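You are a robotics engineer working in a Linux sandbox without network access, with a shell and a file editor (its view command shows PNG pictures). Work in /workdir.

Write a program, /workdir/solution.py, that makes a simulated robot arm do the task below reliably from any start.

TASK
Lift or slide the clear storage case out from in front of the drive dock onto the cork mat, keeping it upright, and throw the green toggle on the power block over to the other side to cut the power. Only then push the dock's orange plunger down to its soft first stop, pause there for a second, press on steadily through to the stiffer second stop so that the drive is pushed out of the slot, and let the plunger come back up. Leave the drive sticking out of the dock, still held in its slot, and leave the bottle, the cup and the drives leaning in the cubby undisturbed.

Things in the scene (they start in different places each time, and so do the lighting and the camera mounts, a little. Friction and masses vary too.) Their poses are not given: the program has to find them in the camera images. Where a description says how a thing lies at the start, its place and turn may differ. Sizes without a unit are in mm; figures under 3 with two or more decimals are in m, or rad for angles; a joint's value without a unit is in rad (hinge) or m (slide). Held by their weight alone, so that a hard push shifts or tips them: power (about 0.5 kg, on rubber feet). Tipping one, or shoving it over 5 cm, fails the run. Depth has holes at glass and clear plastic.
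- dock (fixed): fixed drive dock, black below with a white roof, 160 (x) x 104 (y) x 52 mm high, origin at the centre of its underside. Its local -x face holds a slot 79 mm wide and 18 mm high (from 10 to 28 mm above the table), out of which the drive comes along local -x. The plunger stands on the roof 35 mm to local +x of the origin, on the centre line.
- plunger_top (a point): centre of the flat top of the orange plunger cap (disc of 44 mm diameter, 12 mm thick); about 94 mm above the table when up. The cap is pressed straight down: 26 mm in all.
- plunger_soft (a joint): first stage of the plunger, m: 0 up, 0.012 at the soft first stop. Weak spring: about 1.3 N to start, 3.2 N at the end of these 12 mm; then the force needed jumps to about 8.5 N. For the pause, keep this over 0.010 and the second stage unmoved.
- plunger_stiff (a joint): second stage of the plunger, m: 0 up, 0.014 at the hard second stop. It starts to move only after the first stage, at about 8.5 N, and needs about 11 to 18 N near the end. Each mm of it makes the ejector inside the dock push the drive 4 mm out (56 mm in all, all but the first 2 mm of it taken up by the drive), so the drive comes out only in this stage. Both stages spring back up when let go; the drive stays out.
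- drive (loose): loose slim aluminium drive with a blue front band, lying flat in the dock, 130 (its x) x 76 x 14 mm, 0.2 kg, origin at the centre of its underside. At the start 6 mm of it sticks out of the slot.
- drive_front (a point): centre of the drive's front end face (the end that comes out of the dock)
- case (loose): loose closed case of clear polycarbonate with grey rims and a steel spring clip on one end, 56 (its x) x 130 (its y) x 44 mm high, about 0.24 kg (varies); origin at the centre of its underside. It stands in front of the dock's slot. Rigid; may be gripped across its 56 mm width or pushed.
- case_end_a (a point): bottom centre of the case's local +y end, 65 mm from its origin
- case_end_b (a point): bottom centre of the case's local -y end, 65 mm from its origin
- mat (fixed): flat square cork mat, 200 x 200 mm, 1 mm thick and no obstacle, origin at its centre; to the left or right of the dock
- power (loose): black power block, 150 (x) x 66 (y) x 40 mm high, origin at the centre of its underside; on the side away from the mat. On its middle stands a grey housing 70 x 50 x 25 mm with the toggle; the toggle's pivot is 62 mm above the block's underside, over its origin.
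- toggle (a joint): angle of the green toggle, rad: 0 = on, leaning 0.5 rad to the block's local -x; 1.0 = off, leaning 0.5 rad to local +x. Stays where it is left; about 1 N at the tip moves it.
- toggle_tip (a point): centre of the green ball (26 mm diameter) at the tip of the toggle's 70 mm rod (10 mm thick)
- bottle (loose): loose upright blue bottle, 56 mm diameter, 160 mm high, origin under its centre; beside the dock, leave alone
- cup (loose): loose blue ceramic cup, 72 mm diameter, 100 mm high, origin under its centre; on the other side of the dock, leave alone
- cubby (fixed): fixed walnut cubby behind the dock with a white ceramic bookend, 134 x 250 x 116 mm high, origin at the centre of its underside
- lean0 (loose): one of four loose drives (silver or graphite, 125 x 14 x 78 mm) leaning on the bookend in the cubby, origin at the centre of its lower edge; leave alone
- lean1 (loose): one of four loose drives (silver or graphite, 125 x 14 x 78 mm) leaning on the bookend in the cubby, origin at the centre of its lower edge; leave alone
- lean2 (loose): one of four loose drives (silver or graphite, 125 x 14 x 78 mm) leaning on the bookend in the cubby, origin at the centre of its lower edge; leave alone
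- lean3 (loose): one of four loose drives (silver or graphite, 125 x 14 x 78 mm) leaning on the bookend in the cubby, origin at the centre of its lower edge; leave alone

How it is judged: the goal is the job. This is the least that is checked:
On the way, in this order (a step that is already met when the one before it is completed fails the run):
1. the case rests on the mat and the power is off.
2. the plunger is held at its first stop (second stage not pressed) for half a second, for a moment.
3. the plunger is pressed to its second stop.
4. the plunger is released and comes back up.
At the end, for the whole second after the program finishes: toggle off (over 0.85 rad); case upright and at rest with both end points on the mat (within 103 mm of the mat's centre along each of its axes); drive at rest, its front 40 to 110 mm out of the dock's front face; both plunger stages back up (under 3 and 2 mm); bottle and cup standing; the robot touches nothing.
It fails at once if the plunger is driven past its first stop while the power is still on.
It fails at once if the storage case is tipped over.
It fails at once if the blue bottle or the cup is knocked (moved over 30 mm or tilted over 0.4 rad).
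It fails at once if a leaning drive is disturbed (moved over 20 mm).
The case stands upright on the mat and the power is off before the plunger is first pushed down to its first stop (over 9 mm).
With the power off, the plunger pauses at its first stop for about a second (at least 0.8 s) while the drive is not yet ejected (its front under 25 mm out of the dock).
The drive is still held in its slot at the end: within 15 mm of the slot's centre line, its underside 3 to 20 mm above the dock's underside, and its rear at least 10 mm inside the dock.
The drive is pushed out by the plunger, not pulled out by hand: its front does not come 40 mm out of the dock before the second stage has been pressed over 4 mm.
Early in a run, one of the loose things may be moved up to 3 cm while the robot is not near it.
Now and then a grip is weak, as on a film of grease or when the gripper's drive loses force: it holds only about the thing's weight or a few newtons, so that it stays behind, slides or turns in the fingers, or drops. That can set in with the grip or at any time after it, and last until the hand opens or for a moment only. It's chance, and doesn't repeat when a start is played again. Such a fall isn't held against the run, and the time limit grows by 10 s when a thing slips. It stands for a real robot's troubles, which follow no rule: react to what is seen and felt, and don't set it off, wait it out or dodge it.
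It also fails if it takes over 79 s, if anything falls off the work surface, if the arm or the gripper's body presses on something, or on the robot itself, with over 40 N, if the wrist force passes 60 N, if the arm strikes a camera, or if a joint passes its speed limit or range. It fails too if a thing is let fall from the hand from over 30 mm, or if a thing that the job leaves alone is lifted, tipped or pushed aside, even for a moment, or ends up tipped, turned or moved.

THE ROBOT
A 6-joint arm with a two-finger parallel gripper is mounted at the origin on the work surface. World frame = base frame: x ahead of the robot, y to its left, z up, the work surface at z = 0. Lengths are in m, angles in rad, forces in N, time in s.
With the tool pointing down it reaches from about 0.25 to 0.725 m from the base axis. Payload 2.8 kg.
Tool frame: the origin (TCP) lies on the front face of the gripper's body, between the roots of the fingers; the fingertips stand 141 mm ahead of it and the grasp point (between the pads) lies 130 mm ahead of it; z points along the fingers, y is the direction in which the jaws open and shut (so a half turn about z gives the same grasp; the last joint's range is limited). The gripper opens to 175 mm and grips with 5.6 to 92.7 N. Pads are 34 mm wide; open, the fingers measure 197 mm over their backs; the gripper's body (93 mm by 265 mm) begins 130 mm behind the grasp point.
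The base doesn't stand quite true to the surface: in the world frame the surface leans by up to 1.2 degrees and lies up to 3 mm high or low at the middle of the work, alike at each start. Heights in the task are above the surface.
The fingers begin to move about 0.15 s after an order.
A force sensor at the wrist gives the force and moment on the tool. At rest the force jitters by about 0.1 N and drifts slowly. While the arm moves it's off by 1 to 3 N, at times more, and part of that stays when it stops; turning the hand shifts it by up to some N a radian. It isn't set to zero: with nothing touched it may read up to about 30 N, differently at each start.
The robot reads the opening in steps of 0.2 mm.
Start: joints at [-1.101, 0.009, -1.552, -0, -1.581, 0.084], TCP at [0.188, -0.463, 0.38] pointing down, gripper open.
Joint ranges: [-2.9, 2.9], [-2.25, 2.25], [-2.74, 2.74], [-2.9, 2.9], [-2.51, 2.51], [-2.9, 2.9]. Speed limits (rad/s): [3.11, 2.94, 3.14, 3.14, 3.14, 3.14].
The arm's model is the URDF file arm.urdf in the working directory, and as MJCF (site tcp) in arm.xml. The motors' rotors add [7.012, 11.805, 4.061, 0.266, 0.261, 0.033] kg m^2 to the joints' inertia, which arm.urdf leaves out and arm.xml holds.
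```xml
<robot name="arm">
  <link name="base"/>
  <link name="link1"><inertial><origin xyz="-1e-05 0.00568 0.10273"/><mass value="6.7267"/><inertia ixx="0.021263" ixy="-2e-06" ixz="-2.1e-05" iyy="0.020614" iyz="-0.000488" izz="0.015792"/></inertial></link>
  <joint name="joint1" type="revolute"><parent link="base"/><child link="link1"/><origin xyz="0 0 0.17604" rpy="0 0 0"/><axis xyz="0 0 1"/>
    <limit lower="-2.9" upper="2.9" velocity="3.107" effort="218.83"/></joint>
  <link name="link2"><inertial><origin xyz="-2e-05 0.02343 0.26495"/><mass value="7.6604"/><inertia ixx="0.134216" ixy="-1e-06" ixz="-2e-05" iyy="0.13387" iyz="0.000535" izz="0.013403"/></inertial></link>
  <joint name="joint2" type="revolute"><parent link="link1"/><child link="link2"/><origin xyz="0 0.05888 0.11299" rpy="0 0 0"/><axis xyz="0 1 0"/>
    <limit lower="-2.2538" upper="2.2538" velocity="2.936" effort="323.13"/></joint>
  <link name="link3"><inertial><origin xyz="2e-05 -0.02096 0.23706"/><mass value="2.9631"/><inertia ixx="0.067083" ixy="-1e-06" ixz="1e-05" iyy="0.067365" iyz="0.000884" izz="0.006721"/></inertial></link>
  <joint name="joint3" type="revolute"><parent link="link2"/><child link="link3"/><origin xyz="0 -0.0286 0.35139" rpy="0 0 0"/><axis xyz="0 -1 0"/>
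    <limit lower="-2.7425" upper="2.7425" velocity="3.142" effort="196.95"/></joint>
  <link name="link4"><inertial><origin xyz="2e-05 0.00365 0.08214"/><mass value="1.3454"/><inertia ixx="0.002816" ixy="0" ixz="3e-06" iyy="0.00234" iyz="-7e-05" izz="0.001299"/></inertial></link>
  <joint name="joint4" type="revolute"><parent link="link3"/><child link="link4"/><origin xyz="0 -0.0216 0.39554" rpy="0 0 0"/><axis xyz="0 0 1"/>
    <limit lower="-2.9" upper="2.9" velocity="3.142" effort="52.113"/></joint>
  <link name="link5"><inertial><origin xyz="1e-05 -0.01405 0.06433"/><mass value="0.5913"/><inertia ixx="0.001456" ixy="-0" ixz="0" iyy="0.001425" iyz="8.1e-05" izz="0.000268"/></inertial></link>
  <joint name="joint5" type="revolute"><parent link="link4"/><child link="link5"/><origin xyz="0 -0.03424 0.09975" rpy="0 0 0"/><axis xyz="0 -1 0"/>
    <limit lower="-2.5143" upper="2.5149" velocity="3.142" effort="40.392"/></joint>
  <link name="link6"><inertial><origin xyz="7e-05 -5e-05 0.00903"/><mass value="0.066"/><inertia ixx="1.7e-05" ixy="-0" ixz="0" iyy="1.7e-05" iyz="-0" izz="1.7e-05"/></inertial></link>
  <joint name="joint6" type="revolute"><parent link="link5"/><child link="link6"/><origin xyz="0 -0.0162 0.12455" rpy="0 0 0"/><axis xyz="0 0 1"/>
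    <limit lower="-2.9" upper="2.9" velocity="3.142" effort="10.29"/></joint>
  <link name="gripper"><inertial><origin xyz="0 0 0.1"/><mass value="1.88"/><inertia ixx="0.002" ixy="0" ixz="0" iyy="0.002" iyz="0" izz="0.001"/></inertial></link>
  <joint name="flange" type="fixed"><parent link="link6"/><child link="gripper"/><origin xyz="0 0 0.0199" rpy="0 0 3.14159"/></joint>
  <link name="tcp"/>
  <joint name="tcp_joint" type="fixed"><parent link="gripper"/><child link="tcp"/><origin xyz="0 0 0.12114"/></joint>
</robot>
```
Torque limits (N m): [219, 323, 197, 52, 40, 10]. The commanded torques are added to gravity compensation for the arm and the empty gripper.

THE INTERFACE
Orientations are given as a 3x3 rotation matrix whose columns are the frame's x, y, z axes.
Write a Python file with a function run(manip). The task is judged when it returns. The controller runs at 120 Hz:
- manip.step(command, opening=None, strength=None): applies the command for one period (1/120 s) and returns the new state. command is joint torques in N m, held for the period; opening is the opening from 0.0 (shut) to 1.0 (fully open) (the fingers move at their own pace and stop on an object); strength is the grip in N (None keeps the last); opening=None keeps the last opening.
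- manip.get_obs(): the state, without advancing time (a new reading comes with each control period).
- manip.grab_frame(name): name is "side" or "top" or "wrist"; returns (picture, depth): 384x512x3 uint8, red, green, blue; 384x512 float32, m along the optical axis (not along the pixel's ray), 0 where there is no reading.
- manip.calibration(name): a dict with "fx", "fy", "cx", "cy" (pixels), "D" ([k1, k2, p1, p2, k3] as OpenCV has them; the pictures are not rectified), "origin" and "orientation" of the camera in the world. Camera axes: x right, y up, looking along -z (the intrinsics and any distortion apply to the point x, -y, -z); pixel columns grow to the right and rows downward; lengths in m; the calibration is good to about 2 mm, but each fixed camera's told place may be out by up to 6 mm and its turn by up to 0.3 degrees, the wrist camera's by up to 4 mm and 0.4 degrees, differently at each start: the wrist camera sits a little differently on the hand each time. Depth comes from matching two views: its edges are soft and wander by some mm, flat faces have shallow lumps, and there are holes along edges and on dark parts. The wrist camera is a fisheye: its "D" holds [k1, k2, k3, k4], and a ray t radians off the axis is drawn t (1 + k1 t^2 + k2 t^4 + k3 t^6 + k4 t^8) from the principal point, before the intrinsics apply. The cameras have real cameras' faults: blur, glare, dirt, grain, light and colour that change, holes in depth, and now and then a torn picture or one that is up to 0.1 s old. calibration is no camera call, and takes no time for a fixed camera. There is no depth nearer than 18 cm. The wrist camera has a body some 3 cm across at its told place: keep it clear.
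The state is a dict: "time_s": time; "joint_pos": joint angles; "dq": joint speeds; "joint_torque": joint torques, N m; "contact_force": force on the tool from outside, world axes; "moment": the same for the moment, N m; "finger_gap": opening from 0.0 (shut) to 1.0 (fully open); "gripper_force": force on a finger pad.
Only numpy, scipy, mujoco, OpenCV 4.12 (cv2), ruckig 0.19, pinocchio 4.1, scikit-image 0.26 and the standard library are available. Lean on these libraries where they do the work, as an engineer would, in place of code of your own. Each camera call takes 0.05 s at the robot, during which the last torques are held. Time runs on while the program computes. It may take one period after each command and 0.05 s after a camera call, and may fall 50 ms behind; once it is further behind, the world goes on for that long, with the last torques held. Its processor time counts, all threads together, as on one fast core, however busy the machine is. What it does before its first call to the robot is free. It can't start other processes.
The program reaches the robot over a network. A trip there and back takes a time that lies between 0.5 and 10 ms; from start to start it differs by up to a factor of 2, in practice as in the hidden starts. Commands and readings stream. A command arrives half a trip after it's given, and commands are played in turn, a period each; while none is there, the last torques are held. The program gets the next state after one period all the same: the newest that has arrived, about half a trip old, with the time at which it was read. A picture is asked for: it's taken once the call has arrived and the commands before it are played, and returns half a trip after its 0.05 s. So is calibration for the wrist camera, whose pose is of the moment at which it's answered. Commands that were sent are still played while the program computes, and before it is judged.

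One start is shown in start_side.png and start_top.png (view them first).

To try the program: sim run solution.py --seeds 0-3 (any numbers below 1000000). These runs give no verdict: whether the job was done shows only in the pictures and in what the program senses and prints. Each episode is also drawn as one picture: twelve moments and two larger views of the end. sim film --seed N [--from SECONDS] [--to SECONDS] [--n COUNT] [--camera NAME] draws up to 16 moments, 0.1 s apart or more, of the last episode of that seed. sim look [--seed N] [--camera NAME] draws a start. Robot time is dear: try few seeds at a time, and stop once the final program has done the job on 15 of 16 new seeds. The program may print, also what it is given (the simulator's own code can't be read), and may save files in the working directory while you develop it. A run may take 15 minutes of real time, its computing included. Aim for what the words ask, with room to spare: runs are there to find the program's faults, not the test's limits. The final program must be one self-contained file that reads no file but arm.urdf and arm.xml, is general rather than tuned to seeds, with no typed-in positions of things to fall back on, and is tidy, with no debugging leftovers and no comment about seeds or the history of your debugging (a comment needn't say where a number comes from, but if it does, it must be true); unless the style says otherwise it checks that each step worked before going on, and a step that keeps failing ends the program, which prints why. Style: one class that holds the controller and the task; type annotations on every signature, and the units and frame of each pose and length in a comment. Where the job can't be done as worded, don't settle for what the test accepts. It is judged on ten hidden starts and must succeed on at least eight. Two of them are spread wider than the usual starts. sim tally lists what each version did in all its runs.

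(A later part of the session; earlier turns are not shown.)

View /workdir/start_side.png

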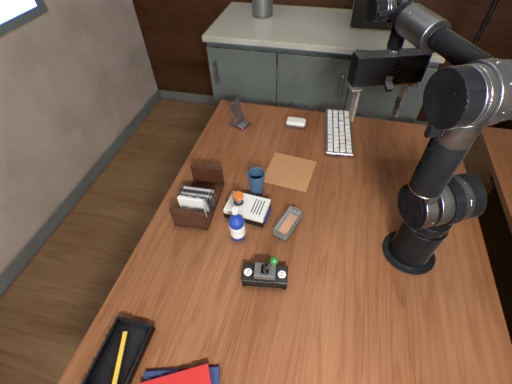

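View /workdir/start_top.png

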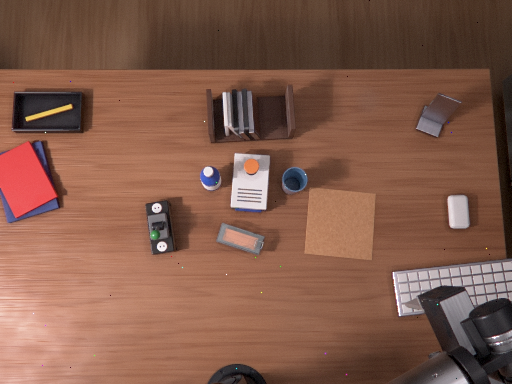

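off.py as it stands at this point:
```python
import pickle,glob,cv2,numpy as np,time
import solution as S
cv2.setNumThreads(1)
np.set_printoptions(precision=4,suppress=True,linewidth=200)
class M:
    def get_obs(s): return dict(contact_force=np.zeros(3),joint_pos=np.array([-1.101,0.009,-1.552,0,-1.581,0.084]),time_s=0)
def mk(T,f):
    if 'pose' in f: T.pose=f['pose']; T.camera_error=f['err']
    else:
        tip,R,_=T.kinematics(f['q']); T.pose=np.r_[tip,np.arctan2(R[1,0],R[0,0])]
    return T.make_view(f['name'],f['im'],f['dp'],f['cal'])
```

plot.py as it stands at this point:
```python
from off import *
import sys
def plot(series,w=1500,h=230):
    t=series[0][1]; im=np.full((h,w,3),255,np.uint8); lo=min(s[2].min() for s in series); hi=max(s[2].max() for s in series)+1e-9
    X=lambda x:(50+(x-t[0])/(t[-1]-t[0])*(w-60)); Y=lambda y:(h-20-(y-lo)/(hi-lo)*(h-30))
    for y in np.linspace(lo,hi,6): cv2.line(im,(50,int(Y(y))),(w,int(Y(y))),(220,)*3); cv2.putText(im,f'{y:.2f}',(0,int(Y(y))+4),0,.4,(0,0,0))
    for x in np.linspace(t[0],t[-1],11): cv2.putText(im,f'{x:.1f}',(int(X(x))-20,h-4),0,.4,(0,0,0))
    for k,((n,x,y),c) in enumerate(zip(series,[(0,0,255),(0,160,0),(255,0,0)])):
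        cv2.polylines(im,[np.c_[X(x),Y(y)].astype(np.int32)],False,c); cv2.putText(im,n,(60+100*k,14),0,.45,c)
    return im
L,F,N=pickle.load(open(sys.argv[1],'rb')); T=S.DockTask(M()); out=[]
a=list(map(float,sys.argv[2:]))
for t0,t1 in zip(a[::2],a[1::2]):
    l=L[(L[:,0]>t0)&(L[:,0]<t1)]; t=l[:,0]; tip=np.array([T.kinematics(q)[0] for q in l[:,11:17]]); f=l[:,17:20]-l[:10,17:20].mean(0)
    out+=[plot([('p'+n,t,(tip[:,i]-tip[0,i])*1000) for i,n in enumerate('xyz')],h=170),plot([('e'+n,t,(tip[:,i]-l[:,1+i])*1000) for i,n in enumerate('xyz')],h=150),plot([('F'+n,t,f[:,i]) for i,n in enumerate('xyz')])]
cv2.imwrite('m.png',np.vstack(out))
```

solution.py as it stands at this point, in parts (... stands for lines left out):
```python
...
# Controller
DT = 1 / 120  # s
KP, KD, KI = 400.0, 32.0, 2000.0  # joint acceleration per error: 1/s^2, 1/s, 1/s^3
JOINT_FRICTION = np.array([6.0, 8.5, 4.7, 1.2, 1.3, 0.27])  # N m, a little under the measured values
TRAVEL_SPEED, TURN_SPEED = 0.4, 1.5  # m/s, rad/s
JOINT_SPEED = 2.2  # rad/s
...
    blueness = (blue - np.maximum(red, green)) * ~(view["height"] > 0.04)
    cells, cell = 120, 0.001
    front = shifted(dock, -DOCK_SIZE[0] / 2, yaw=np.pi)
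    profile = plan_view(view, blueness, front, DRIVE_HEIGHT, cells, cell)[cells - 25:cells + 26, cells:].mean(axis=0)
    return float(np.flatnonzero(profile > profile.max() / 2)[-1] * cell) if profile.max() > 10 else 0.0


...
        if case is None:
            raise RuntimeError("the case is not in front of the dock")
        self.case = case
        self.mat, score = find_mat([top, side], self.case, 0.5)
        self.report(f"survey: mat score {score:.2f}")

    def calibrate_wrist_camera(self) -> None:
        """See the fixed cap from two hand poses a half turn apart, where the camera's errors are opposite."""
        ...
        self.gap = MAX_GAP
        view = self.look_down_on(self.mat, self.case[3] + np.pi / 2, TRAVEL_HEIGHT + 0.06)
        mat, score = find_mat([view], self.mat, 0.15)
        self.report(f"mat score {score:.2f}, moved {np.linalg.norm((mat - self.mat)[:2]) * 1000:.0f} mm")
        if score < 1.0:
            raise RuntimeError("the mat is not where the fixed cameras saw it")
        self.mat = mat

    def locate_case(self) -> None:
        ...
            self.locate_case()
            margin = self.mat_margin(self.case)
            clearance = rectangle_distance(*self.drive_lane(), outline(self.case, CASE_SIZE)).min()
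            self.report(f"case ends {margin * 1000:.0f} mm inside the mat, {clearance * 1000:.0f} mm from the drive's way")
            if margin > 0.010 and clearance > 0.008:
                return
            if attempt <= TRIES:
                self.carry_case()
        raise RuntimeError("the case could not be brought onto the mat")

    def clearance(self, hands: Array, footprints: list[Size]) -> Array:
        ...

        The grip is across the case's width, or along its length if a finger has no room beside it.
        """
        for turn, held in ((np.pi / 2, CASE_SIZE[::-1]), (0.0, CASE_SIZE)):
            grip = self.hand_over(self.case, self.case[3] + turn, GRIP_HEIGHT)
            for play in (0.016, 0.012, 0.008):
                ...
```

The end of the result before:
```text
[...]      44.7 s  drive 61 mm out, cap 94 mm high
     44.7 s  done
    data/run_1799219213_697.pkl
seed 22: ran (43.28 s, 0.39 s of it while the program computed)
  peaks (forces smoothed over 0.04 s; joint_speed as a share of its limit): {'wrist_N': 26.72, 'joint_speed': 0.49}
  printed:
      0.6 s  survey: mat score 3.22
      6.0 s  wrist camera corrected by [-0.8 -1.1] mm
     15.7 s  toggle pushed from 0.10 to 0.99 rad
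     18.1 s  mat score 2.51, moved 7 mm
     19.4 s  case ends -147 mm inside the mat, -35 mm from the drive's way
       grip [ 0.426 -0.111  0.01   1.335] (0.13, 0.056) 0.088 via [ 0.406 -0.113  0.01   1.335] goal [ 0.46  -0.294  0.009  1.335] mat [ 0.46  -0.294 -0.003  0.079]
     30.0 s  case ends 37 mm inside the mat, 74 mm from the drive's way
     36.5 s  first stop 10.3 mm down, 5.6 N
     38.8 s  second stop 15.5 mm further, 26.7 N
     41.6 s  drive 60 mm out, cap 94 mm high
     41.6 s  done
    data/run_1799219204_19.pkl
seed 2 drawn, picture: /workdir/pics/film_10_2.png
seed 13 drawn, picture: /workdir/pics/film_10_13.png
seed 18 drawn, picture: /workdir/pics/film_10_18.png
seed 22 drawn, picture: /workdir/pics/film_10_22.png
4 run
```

```bash
cd /workdir; cat > t4.py <<'EOF'
from off import *
import sys
def masked(v,m):
    r=S.outline(m,(.23,.23)); p=(np.c_[r,np.zeros(len(r))]-v['origin'])@v['projection'].T; h=v['height'].copy()
    p=p[p[:,2]>.05]
    if len(p)>2: cv2.fillConvexPoly(h,cv2.convexHull((p[:,:2]/p[:,2:]).astype(np.int32)),.05)
    return dict(v,height=h)
for fn in sys.argv[1:]:
    L,F,N=pickle.load(open(fn,'rb')); T=S.DockTask(M()); V=[mk(T,f) for f in F]; d=N[-1][2]; c=N[0][2]['case']
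    m,s=S.find_mat(V[:2],c,.5); m2,s2=S.find_mat([masked(v,m) for v in V[:2]],c,.5)
    w=[S.find_mat([masked(v,m)],np.r_[v['origin'],0],.15)[1] for v in V[2:]]
    print(fn[-12:],'mat',S.local_xy(d['dock'],m).round(2),round(s,2),'runner',S.local_xy(d['dock'],m2).round(2),round(s2,2),'power',S.local_xy(d['dock'],d['power']).round(2),'wrist false',np.round(w,1))
EOF
OMP_NUM_THREADS=1 python t4.py data/run_*.pkl; python plot.py data/run_*_697.pkl 9.5 15.5 23.5 30.5
```

View /workdir/m.png

```text
8633_823.pkl mat [-0.26  0.27] 3.1 runner [-0.31 -0.43] 1.2 power [-0.1  -0.26] wrist false [0.8 0.7 1.  1.  0.9 1.  1.  1. ]
18815_23.pkl mat [-0.16  0.13] 1.92 runner [-0.16 -0.17] 1.66 power [-0.05 -0.52] wrist false [0.8 0.5 1.2 1.2 0.8 1.1 0.7 0.7]
8817_961.pkl mat [-0.05 -0.24] 2.0 runner [-0.01  0.42] 1.35 power [-0.23  0.45] wrist false [0.6 0.7 1.2 1.5 0.8 1.1 0.7 1. ]
8822_117.pkl mat [-0.03  0.39] 3.55 runner [-0.32 -0.25] 1.51 power [-0.11 -0.22] wrist false [0.5 0.8 1.  1.  0.8 1.2 0.7 0.8]
8842_887.pkl mat [-0.02 -0.3 ] 3.08 runner [-0.13  0.17] 1.48 power [-0.15  0.35] wrist false [0.8 0.8 1.3 1.3 1.3 1.5 0.8 1.1 0.8 1. ]
9203_129.pkl mat [-0.02 -0.3 ] 3.08 runner [-0.13  0.17] 1.48 power [-0.15  0.35] wrist false [0.8 0.8 1.3 1.6 0.8 1.1 0.8 1. ]
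19204_19.pkl mat [-0.16 -0.19] 3.22 runner [-0.46 -0.18] 1.55 power [-0.16  0.43] wrist false [0.3 0.4 0.9 1.1 0.4 0.8 0.5 0.6]
9211_436.pkl mat [-0.05 -0.35] 3.09 runner [-0.09  0.39] 1.19 power [-0.28  0.38] wrist false [0.8 1.  1.2 1.1 0.8 1.1 1.  0.9]
9213_697.pkl mat [-0.2  0.3] 2.41 runner [-0.27 -0.4 ] 1.36 power [-0.09 -0.28] wrist false [0.6 0.6 1.  0.9 0.7 0.9 0.6 0.8]
```

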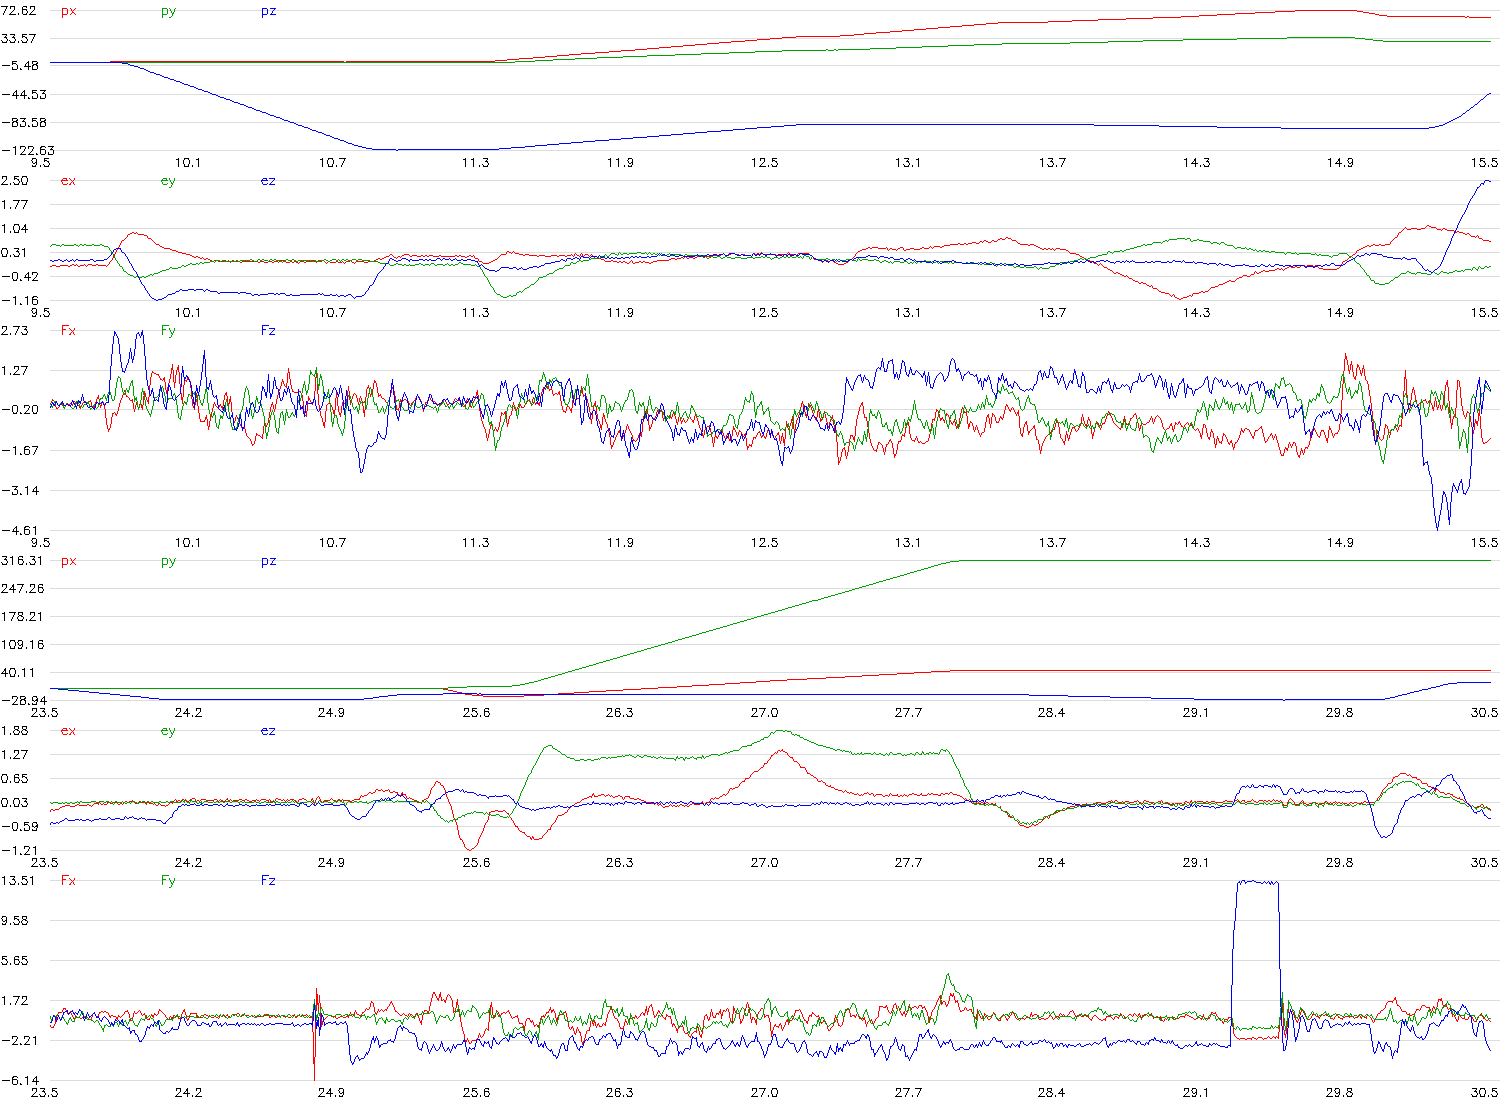

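```bash
cd /workdir; python - <<'EOF'
s=open('solution.py').read()
def rep(a,b):
    global s
    assert s.count(a)==1,a
    s=s.replace(a,b)
rep('''        self.mat, score = find_mat([top, side], self.case, 0.5)
        self.report(f"survey: mat score {score:.2f}")
''','''        away_from_power = np.array([0.0, np.sign(self.dock[1] - self.power[1]), 0.0, 0.0])
        self.mat, _ = find_mat([top, side], (self.dock + self.case) / 2 + 0.3 * away_from_power, 0.33)
''')
rep('''        self.report(f"mat score {score:.2f}, moved {np.linalg.norm((mat - self.mat)[:2]) * 1000:.0f} mm")
        if score < 1.0:
            raise RuntimeError("the mat is not where the fixed cameras saw it")
''','''        agrees = np.linalg.norm((mat - self.mat)[:2]) < 0.025
        if score < (0.8 if agrees else 1.6):
            raise RuntimeError("the mat is not where the fixed cameras saw it")
''')
rep("  # N m, a little under the measured values","  # N m of dry friction, fed forward")
rep('''            self.report(f"case ends {margin * 1000:.0f} mm inside the mat, {clearance * 1000:.0f} mm from the drive's way")
            if margin > 0.010 and clearance > 0.008:
                return
''','''            if margin > 0.010 and clearance > 0.008:
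                self.report(f"case {margin * 1000:.0f} mm inside the mat, {clearance * 1000:.0f} mm clear of the drive")
                return
''')
rep('''            if attempt <= TRIES:
                self.carry_case()''','''            if attempt <= TRIES:
                self.report("fetching the case")
                self.carry_case()''')
rep('''    profile = plan_view(view, blueness, front, DRIVE_HEIGHT, cells, cell)[cells - 25:cells + 26, cells:].mean(axis=0)
''','''    plan = plan_view(view, blueness, front, DRIVE_HEIGHT, cells, cell)
    profile = plan[cells - 25:cells + 26, cells:].mean(axis=0)
''')
open('solution.py','w').write(s)
EOF
awk 'length>120{print FILENAME": "FNR}' solution.py
sed 's/for turn, held in ((np.pi \/ 2, CASE_SIZE\[::-1\]), (0.0, CASE_SIZE)):/for turn, held in ((0.0, CASE_SIZE),):/' solution.py | cat - devtail.py > dev_along.py; diff <(cat solution.py devtail.py) dev_along.py
cat solution.py devtail.py > dev_drop.py; cat >> dev_drop.py <<'EOF'
    dropped=0
    def servo(self,pose,vel):
        if self.gap==0 and pose[2]<0.04 and np.linalg.norm(vel[:2])>0.14 and self.dropped<25:
            self.dropped+=1
            if self.dropped==25: self.gap=0.085
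        super().servo(pose,vel)
EOF
sim run dev_along.py --seeds 1; sim run dev_drop.py --seeds 27
```

```text
723c723
<         for turn, held in ((np.pi / 2, CASE_SIZE[::-1]), (0.0, CASE_SIZE)):
---
>         for turn, held in ((0.0, CASE_SIZE),):
seed 1: ran (46.37 s, 0.32 s of it while the program computed)
  peaks (forces smoothed over 0.04 s; joint_speed as a share of its limit): {'wrist_N': 26.5, 'joint_speed': 0.55}
  printed:
      6.2 s  wrist camera corrected by [-2.1  2.7] mm
     15.8 s  toggle pushed from 0.15 to 1.04 rad
     19.6 s  fetching the case
       grip [0.436 0.023 0.011 0.301] (0.056, 0.13) 0.162 via [0.388 0.009 0.011 0.301] goal [0.45  0.309 0.011 0.039] mat [ 0.45   0.309 -0.001  0.236]
     32.6 s  case 34 mm inside the mat, 145 mm clear of the drive
     39.6 s  first stop 11.8 mm down, 5.6 N
     41.9 s  second stop 15.5 mm further, 26.5 N
     44.6 s  drive 61 mm out, cap 94 mm high
     44.6 s  done
    data/run_1799219447_286.pkl
seed 1 drawn, picture: /workdir/pics/film_11_1.png
1 run
seed 27: ran (52.83 s, 0.4 s of it while the program computed)
  peaks (forces smoothed over 0.04 s; joint_speed as a share of its limit): {'wrist_N': 27.04, 'joint_speed': 0.49}
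  printed:
      5.8 s  wrist camera corrected by [ 0.4 -3.5] mm
     16.5 s  toggle pushed from 0.03 to 1.01 rad
     20.6 s  fetching the case
       grip [ 0.425 -0.072  0.007  1.244] (0.13, 0.056) 0.088 via [ 0.405 -0.07   0.007  1.244] goal [0.491 0.294 0.007 1.244] mat [ 0.491  0.294 -0.005  0.129]
     26.3 s  the case is not in the fingers
     28.9 s  fetching the case
       grip [0.426 0.002 0.007 1.244] (0.13, 0.056) 0.088 via [0.406 0.004 0.007 1.244] goal [0.491 0.294 0.007 1.244] mat [ 0.491  0.294 -0.005  0.129]
     40.1 s  case 42 mm inside the mat, 281 mm clear of the drive
     46.1 s  first stop 8.1 mm down, 5.9 N
     48.5 s  second stop 15.6 mm further, 26.9 N
     51.1 s  drive 59 mm out, cap 95 mm high
     51.1 s  done
    data/run_1799219587_975.pkl
seed 27 drawn, picture: /workdir/pics/film_12_27.png
1 run
```

View /workdir/pics/film_11_1.png

```bash
cd /workdir; wc solution.py; sed -n 300,900p solution.py
```

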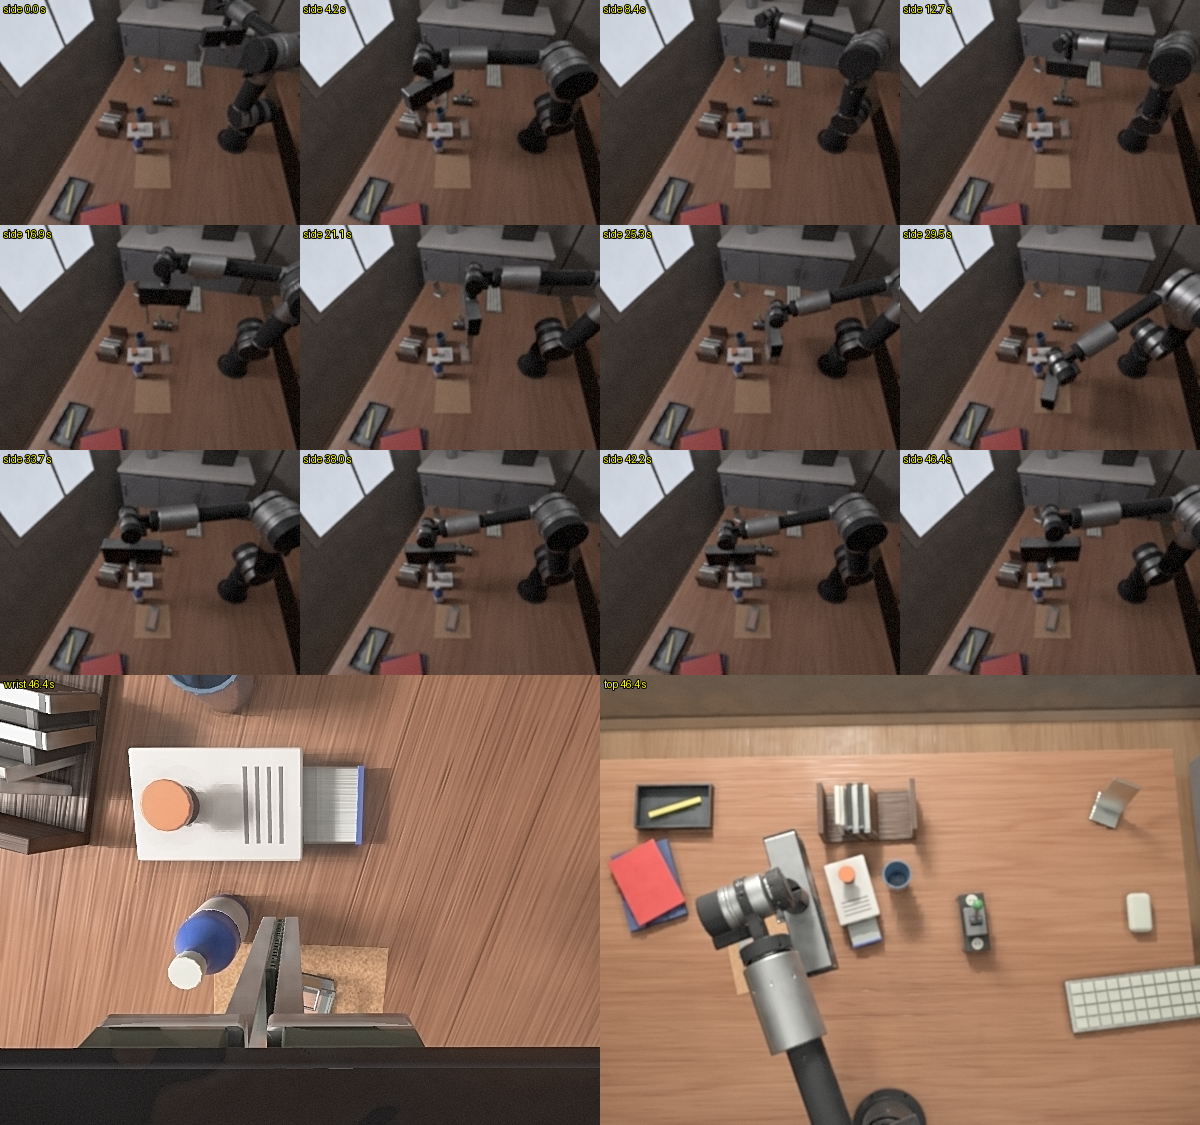

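```text
  835  5531 44645 solution.py
        return np.mean(scores, axis=0)

    rough, _ = search(views[0], score_map, near, radius, np.radians(np.arange(-45, 45, 7.5)), cell)
    return search(views[0], score_map, rough, 0.015, np.radians(np.arange(-5, 6)), cell)


def drive_protrusion(view: View, dock: Array) -> float:
    """How far (m) the drive's blue front band stands out of the dock's front face."""
    red, green, blue = cv2.split(view["rgb"])
    blueness = (blue - np.maximum(red, green)) * ~(view["height"] > 0.04)
    cells, cell = 120, 0.001
    front = shifted(dock, -DOCK_SIZE[0] / 2, yaw=np.pi)
    plan = plan_view(view, blueness, front, DRIVE_HEIGHT, cells, cell)
    profile = plan[cells - 25:cells + 26, cells:].mean(axis=0)
    return float(np.flatnonzero(profile > profile.max() / 2)[-1] * cell) if profile.max() > 10 else 0.0


class DockTask:
    """The arm's torque controller and the task that it carries out."""

    def __init__(self, manip: Any) -> None:
        self.manip = manip
        self.model = mujoco.MjModel.from_xml_path("arm.xml")
        self.model.opt.gravity[:] = 0  # the robot compensates gravity itself
        self.data = mujoco.MjData(self.model)
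        self.lenses: dict[str, tuple[Array, Array, Array, Array]] = {}
        self.obs = manip.get_obs()
        self.forces = deque([np.array(self.obs["contact_force"])], maxlen=60)  # N, newest last
        self.q_ref = np.array(self.obs["joint_pos"])  # rad
        self.dq_ref = np.zeros(6)  # rad/s
        self.integral = np.zeros(6)  # rad/s^2
        self.gap = MAX_GAP  # m, commanded between the pads
        tip, rotation, _ = self.kinematics(self.q_ref)
        self.pose = np.r_[tip, np.arctan2(rotation[1, 0], rotation[0, 0])]  # commanded hand pose
        self.home = self.pose.copy()  # hand pose that leaves the fixed cameras' view free
        self.camera_error = np.zeros(2)  # m, told less true wrist camera place, in the hand pose's frame
        self.camera_offset = np.zeros(2)  # m, wrist camera's place in the hand pose's frame
        self.up = np.array([0.0, 0.0, 1.0, 0.0])  # change of pose per m along the surface's normal
        self.standing = np.empty((0, 3))  # m, [x, y, height] of points seen on the taller things
        self.dock, self.cap, self.power, self.case, self.mat = np.full((5, 4), np.nan)  # poses, once seen

    # ---- Controller

    def kinematics(self, q: Array) -> tuple[Array, Array, Array]:
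        """Fingertip point (m), tool orientation and fingertip Jacobian in the world at joint angles q."""
        self.data.qpos[:] = q
        mujoco.mj_kinematics(self.model, self.data)
        mujoco.mj_comPos(self.model, self.data)
        site = self.data.site("tcp")
        rotation = site.xmat.reshape(3, 3).copy()
        tip = site.xpos + FINGER_LENGTH * rotation[:, 2]
        jacobian = np.zeros((6, 6))
        mujoco.mj_jac(self.model, self.data, jacobian[:3], jacobian[3:], tip, self.model.body("gripper").id)
        return tip, rotation, jacobian

    def send(self, torque: Array) -> None:
        """Apply joint torques (N m) for one period."""
        self.obs = self.manip.step(torque, self.gap / MAX_GAP, GRIP_FORCE)
        self.forces.append(np.array(self.obs["contact_force"]))

    def follow(self, q: Array, pose: Array, velocity: Array) -> tuple[Array, Array]:
        """One Newton step from joint angles q (rad) towards a hand pose, and the joint speeds for its rate."""
        wanted = np.c_[heading(pose[3]), heading(pose[3] - np.pi / 2), [0, 0, -1]]
        tip, rotation, jacobian = self.kinematics(q)
        error = np.r_[pose[:3] - tip, Rotation.from_matrix(wanted @ rotation.T).as_rotvec()]
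        change, dq = np.linalg.solve(jacobian, np.c_[error, np.r_[velocity[:3], 0, 0, velocity[3]]]).T
        return q + change, dq

    def shortest_duration(self, goal: Array, speed: float) -> float:
        """Time (s) to a hand pose in a straight line at `speed` (m/s), or slower if turning or a joint needs it."""
        span, q = goal - self.pose, self.q_ref
        duration = max(np.linalg.norm(span[:3]) / speed, abs(span[3]) / TURN_SPEED, 1e-6)
        for share in np.linspace(0, 1, 2 + int(np.linalg.norm(span * [20, 20, 20, 4]))):
            q, dq = self.follow(q, self.pose + share * span, span)
            duration = max(duration, np.abs(dq).max() / JOINT_SPEED)
            if np.any(np.abs(q) > self.model.jnt_range[:, 1] - 0.05) or q[2] > -0.3:  # or a straight elbow
                raise RuntimeError("a move would take the hand out of reach")
        return duration

    def servo(self, pose: Array, velocity: Array) -> None:
        """Follow a hand pose and its rate for one period: computed torque with friction feedforward."""
        self.q_ref, dq = self.follow(self.q_ref, pose, velocity)
        ddq = (dq - self.dq_ref) / DT
        self.pose, self.dq_ref = pose, dq
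        error = self.q_ref - self.obs["joint_pos"]
        self.integral += KI * error * DT
        self.data.qpos[:], self.data.qvel[:] = self.obs["joint_pos"], dq
        self.data.qacc[:] = ddq + KP * error + KD * (dq - self.obs["dq"]) + self.integral
        mujoco.mj_inverse(self.model, self.data)
        self.send(self.data.qfrc_inverse + JOINT_FRICTION * np.tanh(dq / 0.004))

    def hold(self, duration: float) -> None:
        """Keep the hand pose for `duration` (s)."""
        for _ in range(round(duration / DT)):
            self.servo(self.pose, np.zeros(4))

    def rest(self) -> None:
        """Settle, then leave the arm to joint friction, which holds it still while the program computes."""
        self.hold(0.2)
        self.integral[:] = 0
        self.send(np.zeros(6))

    def force(self, duration: float = 0.04) -> Array:
        """Wrist force (N, world axes, not zeroed) averaged over the last `duration` (s)."""
        return np.mean(list(self.forces)[-round(duration / DT):], axis=0)

    def tare(self) -> Array:
        """Wrist force (N, world axes) at rest."""
        self.hold(0.3)
        return self.force(0.15)

    def measured_gap(self) -> float:
        """Distance between the pads (m)."""
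        return self.obs["finger_gap"] * MAX_GAP

    def move(self, goal: Array, speed: float = TRAVEL_SPEED, until: Callable[[], bool] | None = None) -> bool:
        """Move the hand straight to a pose at up to `speed` (m/s); brake and return True if `until` holds."""
        start, span, start_force = self.pose, goal - self.pose, self.force()
        # Progress is counted in seconds at full speed, so that its speed limit is 1.
        length = self.shortest_duration(goal, speed)
        ramp = 0.08 + 0.6 * max(np.linalg.norm(span[:3]), 0.2 * abs(span[3])) / length  # s to full speed
        generator, request, state = ruckig.Ruckig(1, DT), ruckig.InputParameter(1), ruckig.OutputParameter(1)
        request.target_position, request.max_velocity = [length], [1.0]
        request.max_acceleration, request.max_jerk = [1 / ramp], [3 / ramp ** 2]
        stopped = collided = False
        result = ruckig.Result.Working
        while result == ruckig.Result.Working:
            result = generator.update(request, state)
            state.pass_to_input(request)
            self.servo(start + span * state.new_position[0] / length, span * state.new_velocity[0] / length)
            collided = collided or np.linalg.norm(self.force() - start_force) > COLLISION_FORCE
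            if not stopped and (collided or (until is not None and until())):
                stopped = True
                request.control_interface = ruckig.ControlInterface.Velocity
                request.max_acceleration, request.max_jerk = [3 / ramp], [30 / ramp ** 2]
        if collided:
            raise RuntimeError("the hand ran into something")
        return stopped

    def guarded_move(self, goal: Array, speed: float, limit: float) -> bool:
        """Move to a hand pose at `speed` (m/s); stop and return True if `limit` (N) opposes the move."""
        zero = self.tare()
        direction = (goal - self.pose)[:3] / np.linalg.norm((goal - self.pose)[:3])
        return self.move(goal, speed, lambda: (zero - self.force(0.06)) @ direction > limit)

    def set_gap(self, gap: float) -> None:
        """Move the fingers to `gap` (m) and wait until they are there or have stopped on something."""
        self.gap = gap
        self.hold(0.25)
        for _ in range(20):
            before = self.measured_gap()
            self.hold(0.1)
            if abs(self.measured_gap() - before) < 0.0005:
                return

    def hand_over(self, place: Array, yaw: float, height: float, aim: Array | None = None) -> Array:
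        """Hand pose at `height` (m) over the pose `place`, at `yaw` (rad) or a half turn from it.

        `aim` is the point (m, in the hand pose's frame) to bring over the place; by default the
        fingertips. Of the poses well within reach, the one that needs the least turning is taken.
        """
        offset = np.zeros(2) if aim is None else -aim
        poses = np.array([shifted(np.r_[place[:2], place[2] + height, yaw + turns * np.pi], *offset)
                          for turns in range(-5, 6)])
        poses = poses[np.abs(poses[:, 3] - np.arctan2(poses[:, 1], poses[:, 0])) < YAW_RANGE - 0.2]
        strain = np.maximum(np.abs(np.hypot(poses[:, 0], poses[:, 1]) - 0.5) - 0.19, 0)
        return poses[np.argmin(np.abs(poses[:, 3] - self.pose[3]) + 300 * strain)]

    def rise(self, place: Array) -> None:
        """Move straight up to the travel height over the surface at the pose `place`."""
        self.move(np.r_[self.pose[:2], place[2] + TRAVEL_HEIGHT, self.pose[3]])

    # ---- Cameras

    def lens(self, name: str, calibration: dict[str, Any]) -> tuple[Array, Array, Array, Array]:
        """Pinhole matrix, its rays at unit depth (OpenCV camera axes) and the two rectification maps."""
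        if name not in self.lenses:
            c = calibration
            matrix = np.array([[c["fx"], 0, c["cx"]], [0, c["fy"], c["cy"]], [0, 0, 1]])
            rectifier = cv2.fisheye.initUndistortRectifyMap if name == "wrist" else cv2.initUndistortRectifyMap
            maps = rectifier(matrix, np.array(c["D"], float), np.eye(3), matrix, (512, 384), cv2.CV_32FC1)
            rows, columns = np.mgrid[:384, :512]
            rays = np.dstack([columns, rows, np.ones_like(rows)]) @ np.linalg.inv(matrix).T
            self.lenses[name] = matrix, rays.astype(np.float32), maps[0], maps[1]
        return self.lenses[name]

    def look(self, name: str) -> View:
        """A view from a camera with the arm at rest; the median of three frames drops a faulty one."""
        self.rest()
        frames = [self.manip.grab_frame(name) for _ in range(3)]
        rgb, depth = (np.maximum(np.minimum(a, b), np.minimum(np.maximum(a, b), c)) for a, b, c in zip(*frames))
        view = self.make_view(name, rgb, depth, self.manip.calibration(name))
        self.note_standing(view)
        return view

    def make_view(self, name: str, rgb: Array, depth: Array, calibration: dict[str, Any]) -> View:
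        """Rectify a picture and its depth (m) and place them in the world.

        rgb: colour, 0 to 255. points: world point of each pixel (m). height: of each pixel (m, NaN
        without depth). hand: pixels that the gripper may hide. plane: the surface, see fit_plane.
        origin, projection: the world point p is drawn at the pixel projection @ (p - origin).
        """
        matrix, rays, map_x, map_y = self.lens(name, calibration)
        rotation = np.array(calibration["orientation"]) * [1, -1, -1]
        origin = np.array(calibration["origin"], float)
        projection = matrix @ rotation.T
        hand = np.zeros(depth.shape, bool)
        if name == "wrist":
            origin[:2] = shifted(np.r_[origin, self.pose[3]], *-self.camera_error)[:2]
            self.camera_offset = local_xy(self.pose, origin)
            fingertip = projection @ (shifted(self.pose, FINGER_WIDTH / 2)[:3] - origin)
            hand[int(fingertip[1] / fingertip[2]) - 8:] = True
        rgb = cv2.remap(cv2.medianBlur(rgb, 3), map_x, map_y, cv2.INTER_LINEAR, borderMode=cv2.BORDER_REPLICATE)
        depth = cv2.remap(depth, map_x, map_y, cv2.INTER_NEAREST, borderMode=cv2.BORDER_REPLICATE)
        points = cv2.transform(rays * np.where(depth > 0, depth, np.nan)[..., None], np.c_[rotation, origin])
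        sample = points[::4, ::4].reshape(-1, 3)
        plane = fit_plane(sample[np.hypot(sample[:, 0], sample[:, 1]) < REACH[1]].astype(float))
        height = points @ np.r_[-plane[:2], 1.0].astype(np.float32) - np.float32(plane[2])
        return {"rgb": rgb.astype(np.float32), "points": points, "height": height, "hand": hand,
                "plane": plane, "origin": origin, "projection": projection}

    def note_standing(self, view: View) -> None:
        """Remember the points on things taller than the dock, without the false ones along depth edges."""
        height, kernel = np.nan_to_num(view["height"]), np.ones((3, 3), np.uint8)
        smooth = cv2.morphologyEx(height, cv2.MORPH_GRADIENT, kernel) < 0.02
        seen = smooth & (height > DOCK_HEIGHT + 0.02) & (height < TRAVEL_HEIGHT - 0.025)
        points = np.vstack([self.standing, np.c_[view["points"][seen][:, :2], height[seen]]])
        points = points[np.argsort(-points[:, 2])]
        _, highest = np.unique(np.round(points[:, :2] / 0.008) @ [1000, 1], return_index=True)
        self.standing = points[highest]

    def look_down_on(self, place: Array, yaw: float, height: float = TRAVEL_HEIGHT) -> View:
        """A wrist view with the camera straight over the pose `place`, fingertips at `height` (m)."""
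        self.move(self.hand_over(place, yaw, height, self.camera_offset))
        return self.look("wrist")

    def solid_things(self) -> list[tuple[Array, Size, float]]:
        """Pose, size (m) and height (m) of the dock with the drive's end, and of the power block."""
        dock_size = (DOCK_SIZE[0] + DRIVE_PROUD, DOCK_SIZE[1])
        return [(shifted(self.dock, -DRIVE_PROUD / 2), dock_size, DOCK_HEIGHT),
                (self.power, POWER_SIZE, POWER_HEIGHT)]

    # ---- Task

    def run(self) -> None:
        """Do the whole job, or print why it was given up."""
        try:
            self.retry(self.survey)
            self.retry(self.calibrate_wrist_camera)
            self.cut_power()
            self.retry(self.inspect_mat)
            self.move_case()
            self.eject_drive()
            self.report("done")
        except RuntimeError as failure:
            self.report(f"giving up: {failure}")
        self.rest()

    def report(self, text: str) -> None:
        """Print a line with the robot's time."""
        print(f"{self.obs['time_s']:5.1f} s  {text}")

    def retry(self, measurement: Callable[[], Any]) -> Any:
        """Repeat a measurement that fails; the last failure is passed on."""
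        for _ in range(TRIES - 1):
            try:
                return measurement()
            except RuntimeError as failure:
                self.report(f"looking again: {failure}")
        return measurement()

    def survey(self) -> None:
        """Find every thing roughly with the fixed cameras."""
        top, side = self.look("top"), self.look("side")
        middle = np.array([np.mean(REACH), 0.0, 0.0, 0.0])
        self.dock, self.cap = find_dock(top, middle, np.mean(REACH))
        self.power, _ = find_power(top, find_ball(top, middle, REACH[1]))
        case = find_case(top, self.solid_things(), shifted(self.dock, -DOCK_SIZE[0]), 0.15)
        if case is None:
            raise RuntimeError("the case is not in front of the dock")
        self.case = case
        away_from_power = np.array([0.0, np.sign(self.dock[1] - self.power[1]), 0.0, 0.0])
        self.mat, _ = find_mat([top, side], (self.dock + self.case) / 2 + 0.3 * away_from_power, 0.33)

    def calibrate_wrist_camera(self) -> None:
        """See the fixed cap from two hand poses a half turn apart, where the camera's errors are opposite."""
        first = self.hand_over(self.cap, self.dock[3] + np.pi / 2, TRAVEL_HEIGHT)[3]
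        second = first - np.pi * np.sign(first - np.arctan2(self.cap[1], self.cap[0]))
        sightings, planes = [], []
        for yaw in (first, second):
            self.move(np.r_[self.cap[:2], self.cap[2] + TRAVEL_HEIGHT, yaw])
            view = self.look("wrist")
            sightings.append(find_dock(view, self.dock, 0.04))
            planes.append(view["plane"])
        (dock_a, cap_a), (dock_b, cap_b) = sightings
        cap = (cap_a + cap_b) / 2
        error = local_xy(np.r_[cap[:3], second], cap_b)
        if np.linalg.norm(error) > 0.012:
            raise RuntimeError("the two views of the plunger disagree")
        self.camera_error += error
        self.up = np.r_[-np.mean(planes, axis=0)[:2], 1.0, 0.0]
        dock_b[3] = dock_a[3] + np.angle(np.exp(1j * (dock_b[3] - dock_a[3])))
        self.dock, self.cap = (dock_a + dock_b) / 2, cap
        self.report(f"wrist camera corrected by {np.round(error * 1000, 1)} mm")

    def toggle_lean(self) -> float:
        """Update the power block's pose from above; return the toggle's lean (rad, positive towards off)."""
        view = self.look_down_on(self.power, self.power[3] + np.pi / 2)
        self.power, ball = find_power(view, self.power)
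        along, across = local_xy(self.power, ball)
        if abs(across) > 0.008 or abs(along) > ROD_LENGTH * np.sin(TOGGLE_LEAN) + 0.008:
            raise RuntimeError("the toggle's ball is not seen over the power block")
        return float(np.arcsin(along / ROD_LENGTH))

    def cut_power(self) -> None:
        """Throw the toggle and see that it is over."""
        self.gap = 0.0
        lean = self.retry(self.toggle_lean)
        if lean > 0:  # the toggle starts leaning to the block's -x, which tells the block's ends apart
            self.power, lean = shifted(self.power, yaw=np.pi), -lean
        for _ in range(TRIES):
            self.push_toggle(lean)
            before, lean = lean, self.retry(self.toggle_lean)
            self.report(f"toggle pushed from {before + TOGGLE_LEAN:.2f} to {lean + TOGGLE_LEAN:.2f} rad")
            if lean > TOGGLE_LEAN - 0.09:
                return
        raise RuntimeError("the toggle will not go over")

    def push_toggle(self, lean: float) -> None:
        """Push the ball from `lean` (rad) to the end of its throw with the back of the shut fingers.

        The fingers climb with the ball at first, as their friction would jam a level push, and sink
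        with it at the end, so as not to lift the block.
        """
        ball_x = ROD_LENGTH * np.sin([-0.1, 0.2, TOGGLE_LEAN])  # m along the block, at the path's corners
        dips = np.array([0.006, 0.006, 0.012])  # m of the fingertips below BALL_HEIGHT there
        limits = [6.0, 4.5, 2.6]  # N on the way there; the block tips at about 3 N once the toggle is over
        yaw = self.pose[3]

        def behind_ball(x: float) -> Array:
            """Hand pose that touches the ball when that is `x` (m) along the block."""
            height = BALL_HEIGHT - np.interp(x, ball_x, dips) - 0.9 * max(ball_x[0] - x, 0)
            return np.r_[shifted(self.power, x - BALL_RADIUS - FINGER_THICKNESS, z=height)[:3], yaw]

        start_x = ROD_LENGTH * np.sin(lean) - 0.014
        start = behind_ball(start_x)
        self.move(np.r_[start[:2], self.pose[2:]])
        if not self.guarded_move(start, 0.12, 7.0):
            zero, forward = self.tare(), heading(self.power[3])
            for x, speed, limit in zip(ball_x, (0.04, 0.03, 0.018), limits):
                if x > start_x and self.move(behind_ball(x), speed, lambda: (zero - self.force(0.1)) @ forward > limit):
                    break
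            self.move(self.pose - np.r_[0.012 * forward, 0.0], 0.08)
        self.rise(self.power)

    def inspect_mat(self) -> None:
        """Confirm the mat's pose from close by."""
        self.gap = MAX_GAP
        view = self.look_down_on(self.mat, self.case[3] + np.pi / 2, TRAVEL_HEIGHT + 0.06)
        mat, score = find_mat([view], self.mat, 0.15)
        agrees = np.linalg.norm((mat - self.mat)[:2]) < 0.025
        if score < (0.8 if agrees else 1.6):
            raise RuntimeError("the mat is not where the fixed cameras saw it")
        self.mat = mat

    def locate_case(self) -> None:
        """Update the case's pose from straight above; if it is not near there, ask the top camera."""
        for _ in range(TRIES + 1):
            view = self.look_down_on(self.case, self.case[3] + np.pi / 2)
            case = find_case(view, self.solid_things(), self.case, 0.15)
            if case is not None and np.linalg.norm((case - self.case)[:2]) < 0.025:
                self.case = case
                return
            if case is None:
                self.move(self.home)
                case = find_case(self.look("top"), self.solid_things(), self.case, 0.4)
            if case is not None:
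                self.case = case
        raise RuntimeError("the case cannot be found")

    def mat_margin(self, case: Array) -> float:
        """How far (m) the nearer end point of the case at the pose `case` lies inside the mat's edge."""
        ends = np.array([shifted(case, y=side * CASE_SIZE[1] / 2) for side in (-1, 1)])
        return float(-rectangle_distance(self.mat, (MAT_SIDE, MAT_SIDE), ends).max())

    def drive_lane(self) -> tuple[Array, Size]:
        """Pose and size (m) of the strip in front of the slot that the drive needs."""
        return shifted(self.dock, -DOCK_SIZE[0] / 2 - 0.055), (0.110, DRIVE_WIDTH)

    def move_case(self) -> None:
        """Carry the case until it is seen to stand on the mat, out of the drive's way."""
        for attempt in range(TRIES + 2):
            self.locate_case()
            margin = self.mat_margin(self.case)
            clearance = rectangle_distance(*self.drive_lane(), outline(self.case, CASE_SIZE)).min()
            if margin > 0.010 and clearance > 0.008:
                self.report(f"case {margin * 1000:.0f} mm inside the mat, {clearance * 1000:.0f} mm clear of the drive")
                return
            if attempt <= TRIES:
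                self.report("fetching the case")
                self.carry_case()
        raise RuntimeError("the case could not be brought onto the mat")

    def clearance(self, hands: Array, footprints: list[Size]) -> Array:
        """Free distance (m) around the hand at each of the poses `hands`, down at the grip height.

        `footprints` are the sizes (m, tool axes) of the fingers and of what they hold.
        """
        rims = [np.c_[outline(pose, size), np.full(len(outline(pose, size)), height)]
                for pose, size, height in self.solid_things()]
        points = np.vstack([self.standing, *rims])
        corners = hands.reshape(-1, 4)[:, :2]
        points = points[np.all((points[:, :2] > corners.min(0) - 0.17) & (points[:, :2] < corners.max(0) + 0.17), 1)]
        tall = points[points[:, 2] > GRIP_HEIGHT + FINGER_LENGTH - 0.035]
        parts = [(size, points) for size in footprints] + [(BODY_SIZE, tall)]
        return np.min([rectangle_distance(hands[..., None, :], size, group).min(axis=-1, initial=1.0)
                       for size, group in parts], axis=0)

    def plan_grip(self) -> tuple[Array, Size, float]:
        """Hand pose on the case, the case's size in tool axes (m) and the gap (m) to come down with.

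        The grip is across the case's width, or along its length if a finger has no room beside it.
        """
        for turn, held in ((np.pi / 2, CASE_SIZE[::-1]), (0.0, CASE_SIZE)):
            grip = self.hand_over(self.case, self.case[3] + turn, GRIP_HEIGHT)
            for play in (0.016, 0.012, 0.008):
                gap = held[1] + 2 * play
                if self.clearance(grip, [(FINGER_WIDTH, gap + 2 * FINGER_THICKNESS)]) > 0.6 * play:
                    return grip, held, gap
        raise RuntimeError("there is no room to grip the case")

    def plan_carry(self, grip: Array, held: Size, gap: float) -> tuple[Array, Array]:
        """Hand poses (at the grip height) to back away from the dock to, and to set the case down at."""
        footprints = [held, (FINGER_WIDTH, gap + 2 * FINGER_THICKNESS)]
        lane = outline(*self.drive_lane())
        shifts, turns = np.linspace(-0.04, 0.04, 5), np.radians(np.arange(-90, 91, 15))
        goals = np.array([np.r_[shifted(self.mat, x, y, GRIP_HEIGHT)[:3], grip[3] + turn]
                          for x, y, turn in itertools.product(shifts, shifts, turns)])
        goals = goals[np.abs(goals[:, 3] - np.arctan2(goals[:, 1], goals[:, 0])) < YAW_RANGE - 0.1]
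        margins = np.array([self.mat_margin(shifted(goal, yaw=self.case[3] - grip[3])) for goal in goals])
        room = np.minimum(self.clearance(goals, footprints), rectangle_distance(goals[:, None], held, lane).min(axis=1))
        merit = (np.minimum(margins, 0.035) + np.minimum(room, 0.035) - 0.003 * np.abs(goals[:, 3] - grip[3])
                 - 0.05 * np.linalg.norm(goals[:, :2] - self.mat[:2], axis=1))
        shares = np.linspace(0, 1, 12)[:, None]
        plans = []
        for index, back in itertools.product(np.argsort(-merit)[:6], (0.02, 0.05, 0.08)):
            via = grip - np.r_[back * heading(self.dock[3]), 0.0]
            way = self.clearance(via + shares * (goals[index] - via), footprints).min()
            plans.append((merit[index] + 2 * min(way, 0.03) - 0.02 * back, way, via, goals[index]))
        _, way, via, goal = max(plans, key=lambda plan: plan[0])
        if way < 0.005:
            raise RuntimeError("there is no free way to the mat")
        return via, goal

    def carry_case(self) -> None:
        """Grip the case, carry it low over the surface and set it down; stop where it is lost."""
        grip, held, gap = self.plan_grip()
        via, goal = self.plan_carry(grip, held, gap)

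        self.gap = gap
        self.move(np.r_[grip[:2], self.pose[2], grip[3]])
        self.set_gap(gap)
        self.move(shifted(grip, z=CASE_HEIGHT), 0.25)
        if self.guarded_move(grip, 0.05, 7.0):
            self.report("the fingers met something on the way down")
            self.rise(self.case)
            return
        zero = self.tare()
        self.set_gap(0.0)

        def lost() -> bool:
            return not -0.004 < self.measured_gap() - held[1] < 0.012

        def lost_or_dragging() -> bool:
            return lost() or np.linalg.norm(self.force(0.06) - zero) > 14.0

        if not lost():
            self.move(shifted(grip, z=CARRY_LIFT), 0.06)
        if lost() or any(self.move(shifted(pose, z=CARRY_LIFT), 0.15, lost_or_dragging) for pose in (via, goal)):
            self.report("the case is not in the fingers" if lost() else "the case drags")
        if not lost():
            floor = shifted(self.pose, z=-CARRY_LIFT - 0.002)
            self.move(floor, 0.012, lambda: self.force()[2] - zero[2] > 5.0)
        self.case = np.r_[self.pose[:2], self.case[2], self.case[3] + self.pose[3] - grip[3]]
        self.set_gap(gap)
        self.move(shifted(self.pose, z=CASE_HEIGHT), 0.12)
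        self.rise(self.case)

    def eject_drive(self) -> None:
        """Work the plunger and see that the drive is out and the cap is back up."""
        self.gap = 0.0
        for _ in range(TRIES):
            bottomed = self.press_plunger()
            view = self.look_down_on(shifted(self.dock, -DOCK_SIZE[0] / 2), self.dock[3] + np.pi / 2)
            protrusion = drive_protrusion(view, self.dock)
            on_cap = np.linalg.norm(view["points"][..., :2] - self.cap[:2], axis=-1) < 0.7 * CAP_RADIUS
            cap_height = np.median(view["height"][on_cap]) if on_cap.any() else np.nan
            self.report(f"drive {protrusion * 1000:.0f} mm out, cap {cap_height * 1000:.0f} mm high")
            if bottomed and protrusion > 0.045 and cap_height > CAP_HEIGHT - 0.004:
                return
        raise RuntimeError("the plunger does not go through its stroke, eject the drive and come back up")

    def press_plunger(self) -> bool:
        """Press to the first stop, pause, press on and let go; return whether the second stop was felt."""
        top = self.hand_over(self.cap, self.dock[3] + np.pi / 2, CAP_HEIGHT)
        self.move(np.r_[top[:2], self.pose[2], top[3]])
        self.move(top + 0.010 * self.up, 0.2)
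        zero = self.tare()[2]
        history: deque[float] = deque(maxlen=40)  # N, over the last third of a second

        def at_first_stop() -> bool:
            """The force jumps, which a slowly changing sensor error does not mimic."""
            history.append(self.force(0.025)[2] - zero)
            return history[-1] > 7.0 or (history[-1] > 4.0 and history[-1] - history[0] > 1.8)

        bottomed = False
        self.move(top - 0.004 * self.up, 0.012, lambda: self.force()[2] - zero > 7.0)
        if self.move(top - (SOFT_TRAVEL + 0.008) * self.up, 0.004, at_first_stop):
            first_stop = self.pose
            self.hold(1.05)
            self.report(f"first stop {(top[2] - first_stop[2]) * 1000:.1f} mm down, {self.force(0.5)[2] - zero:.1f} N")
            resisted = self.move(first_stop - (STIFF_TRAVEL + 0.005) * self.up, 0.008,
                                 lambda: self.force()[2] - zero > 24.0)
            self.hold(0.3)
            travel = first_stop[2] - self.pose[2]
            self.report(f"second stop {travel * 1000:.1f} mm further, {self.force(0.1)[2] - zero:.1f} N")
            bottomed = resisted and travel > STIFF_TRAVEL - 0.001
        self.move(top + 0.010 * self.up, 0.04)
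        self.rise(self.cap)
        return bottomed


def run(manip: Any) -> None:
    """Entry point."""
    cv2.setNumThreads(1)
    DockTask(manip).run()
```

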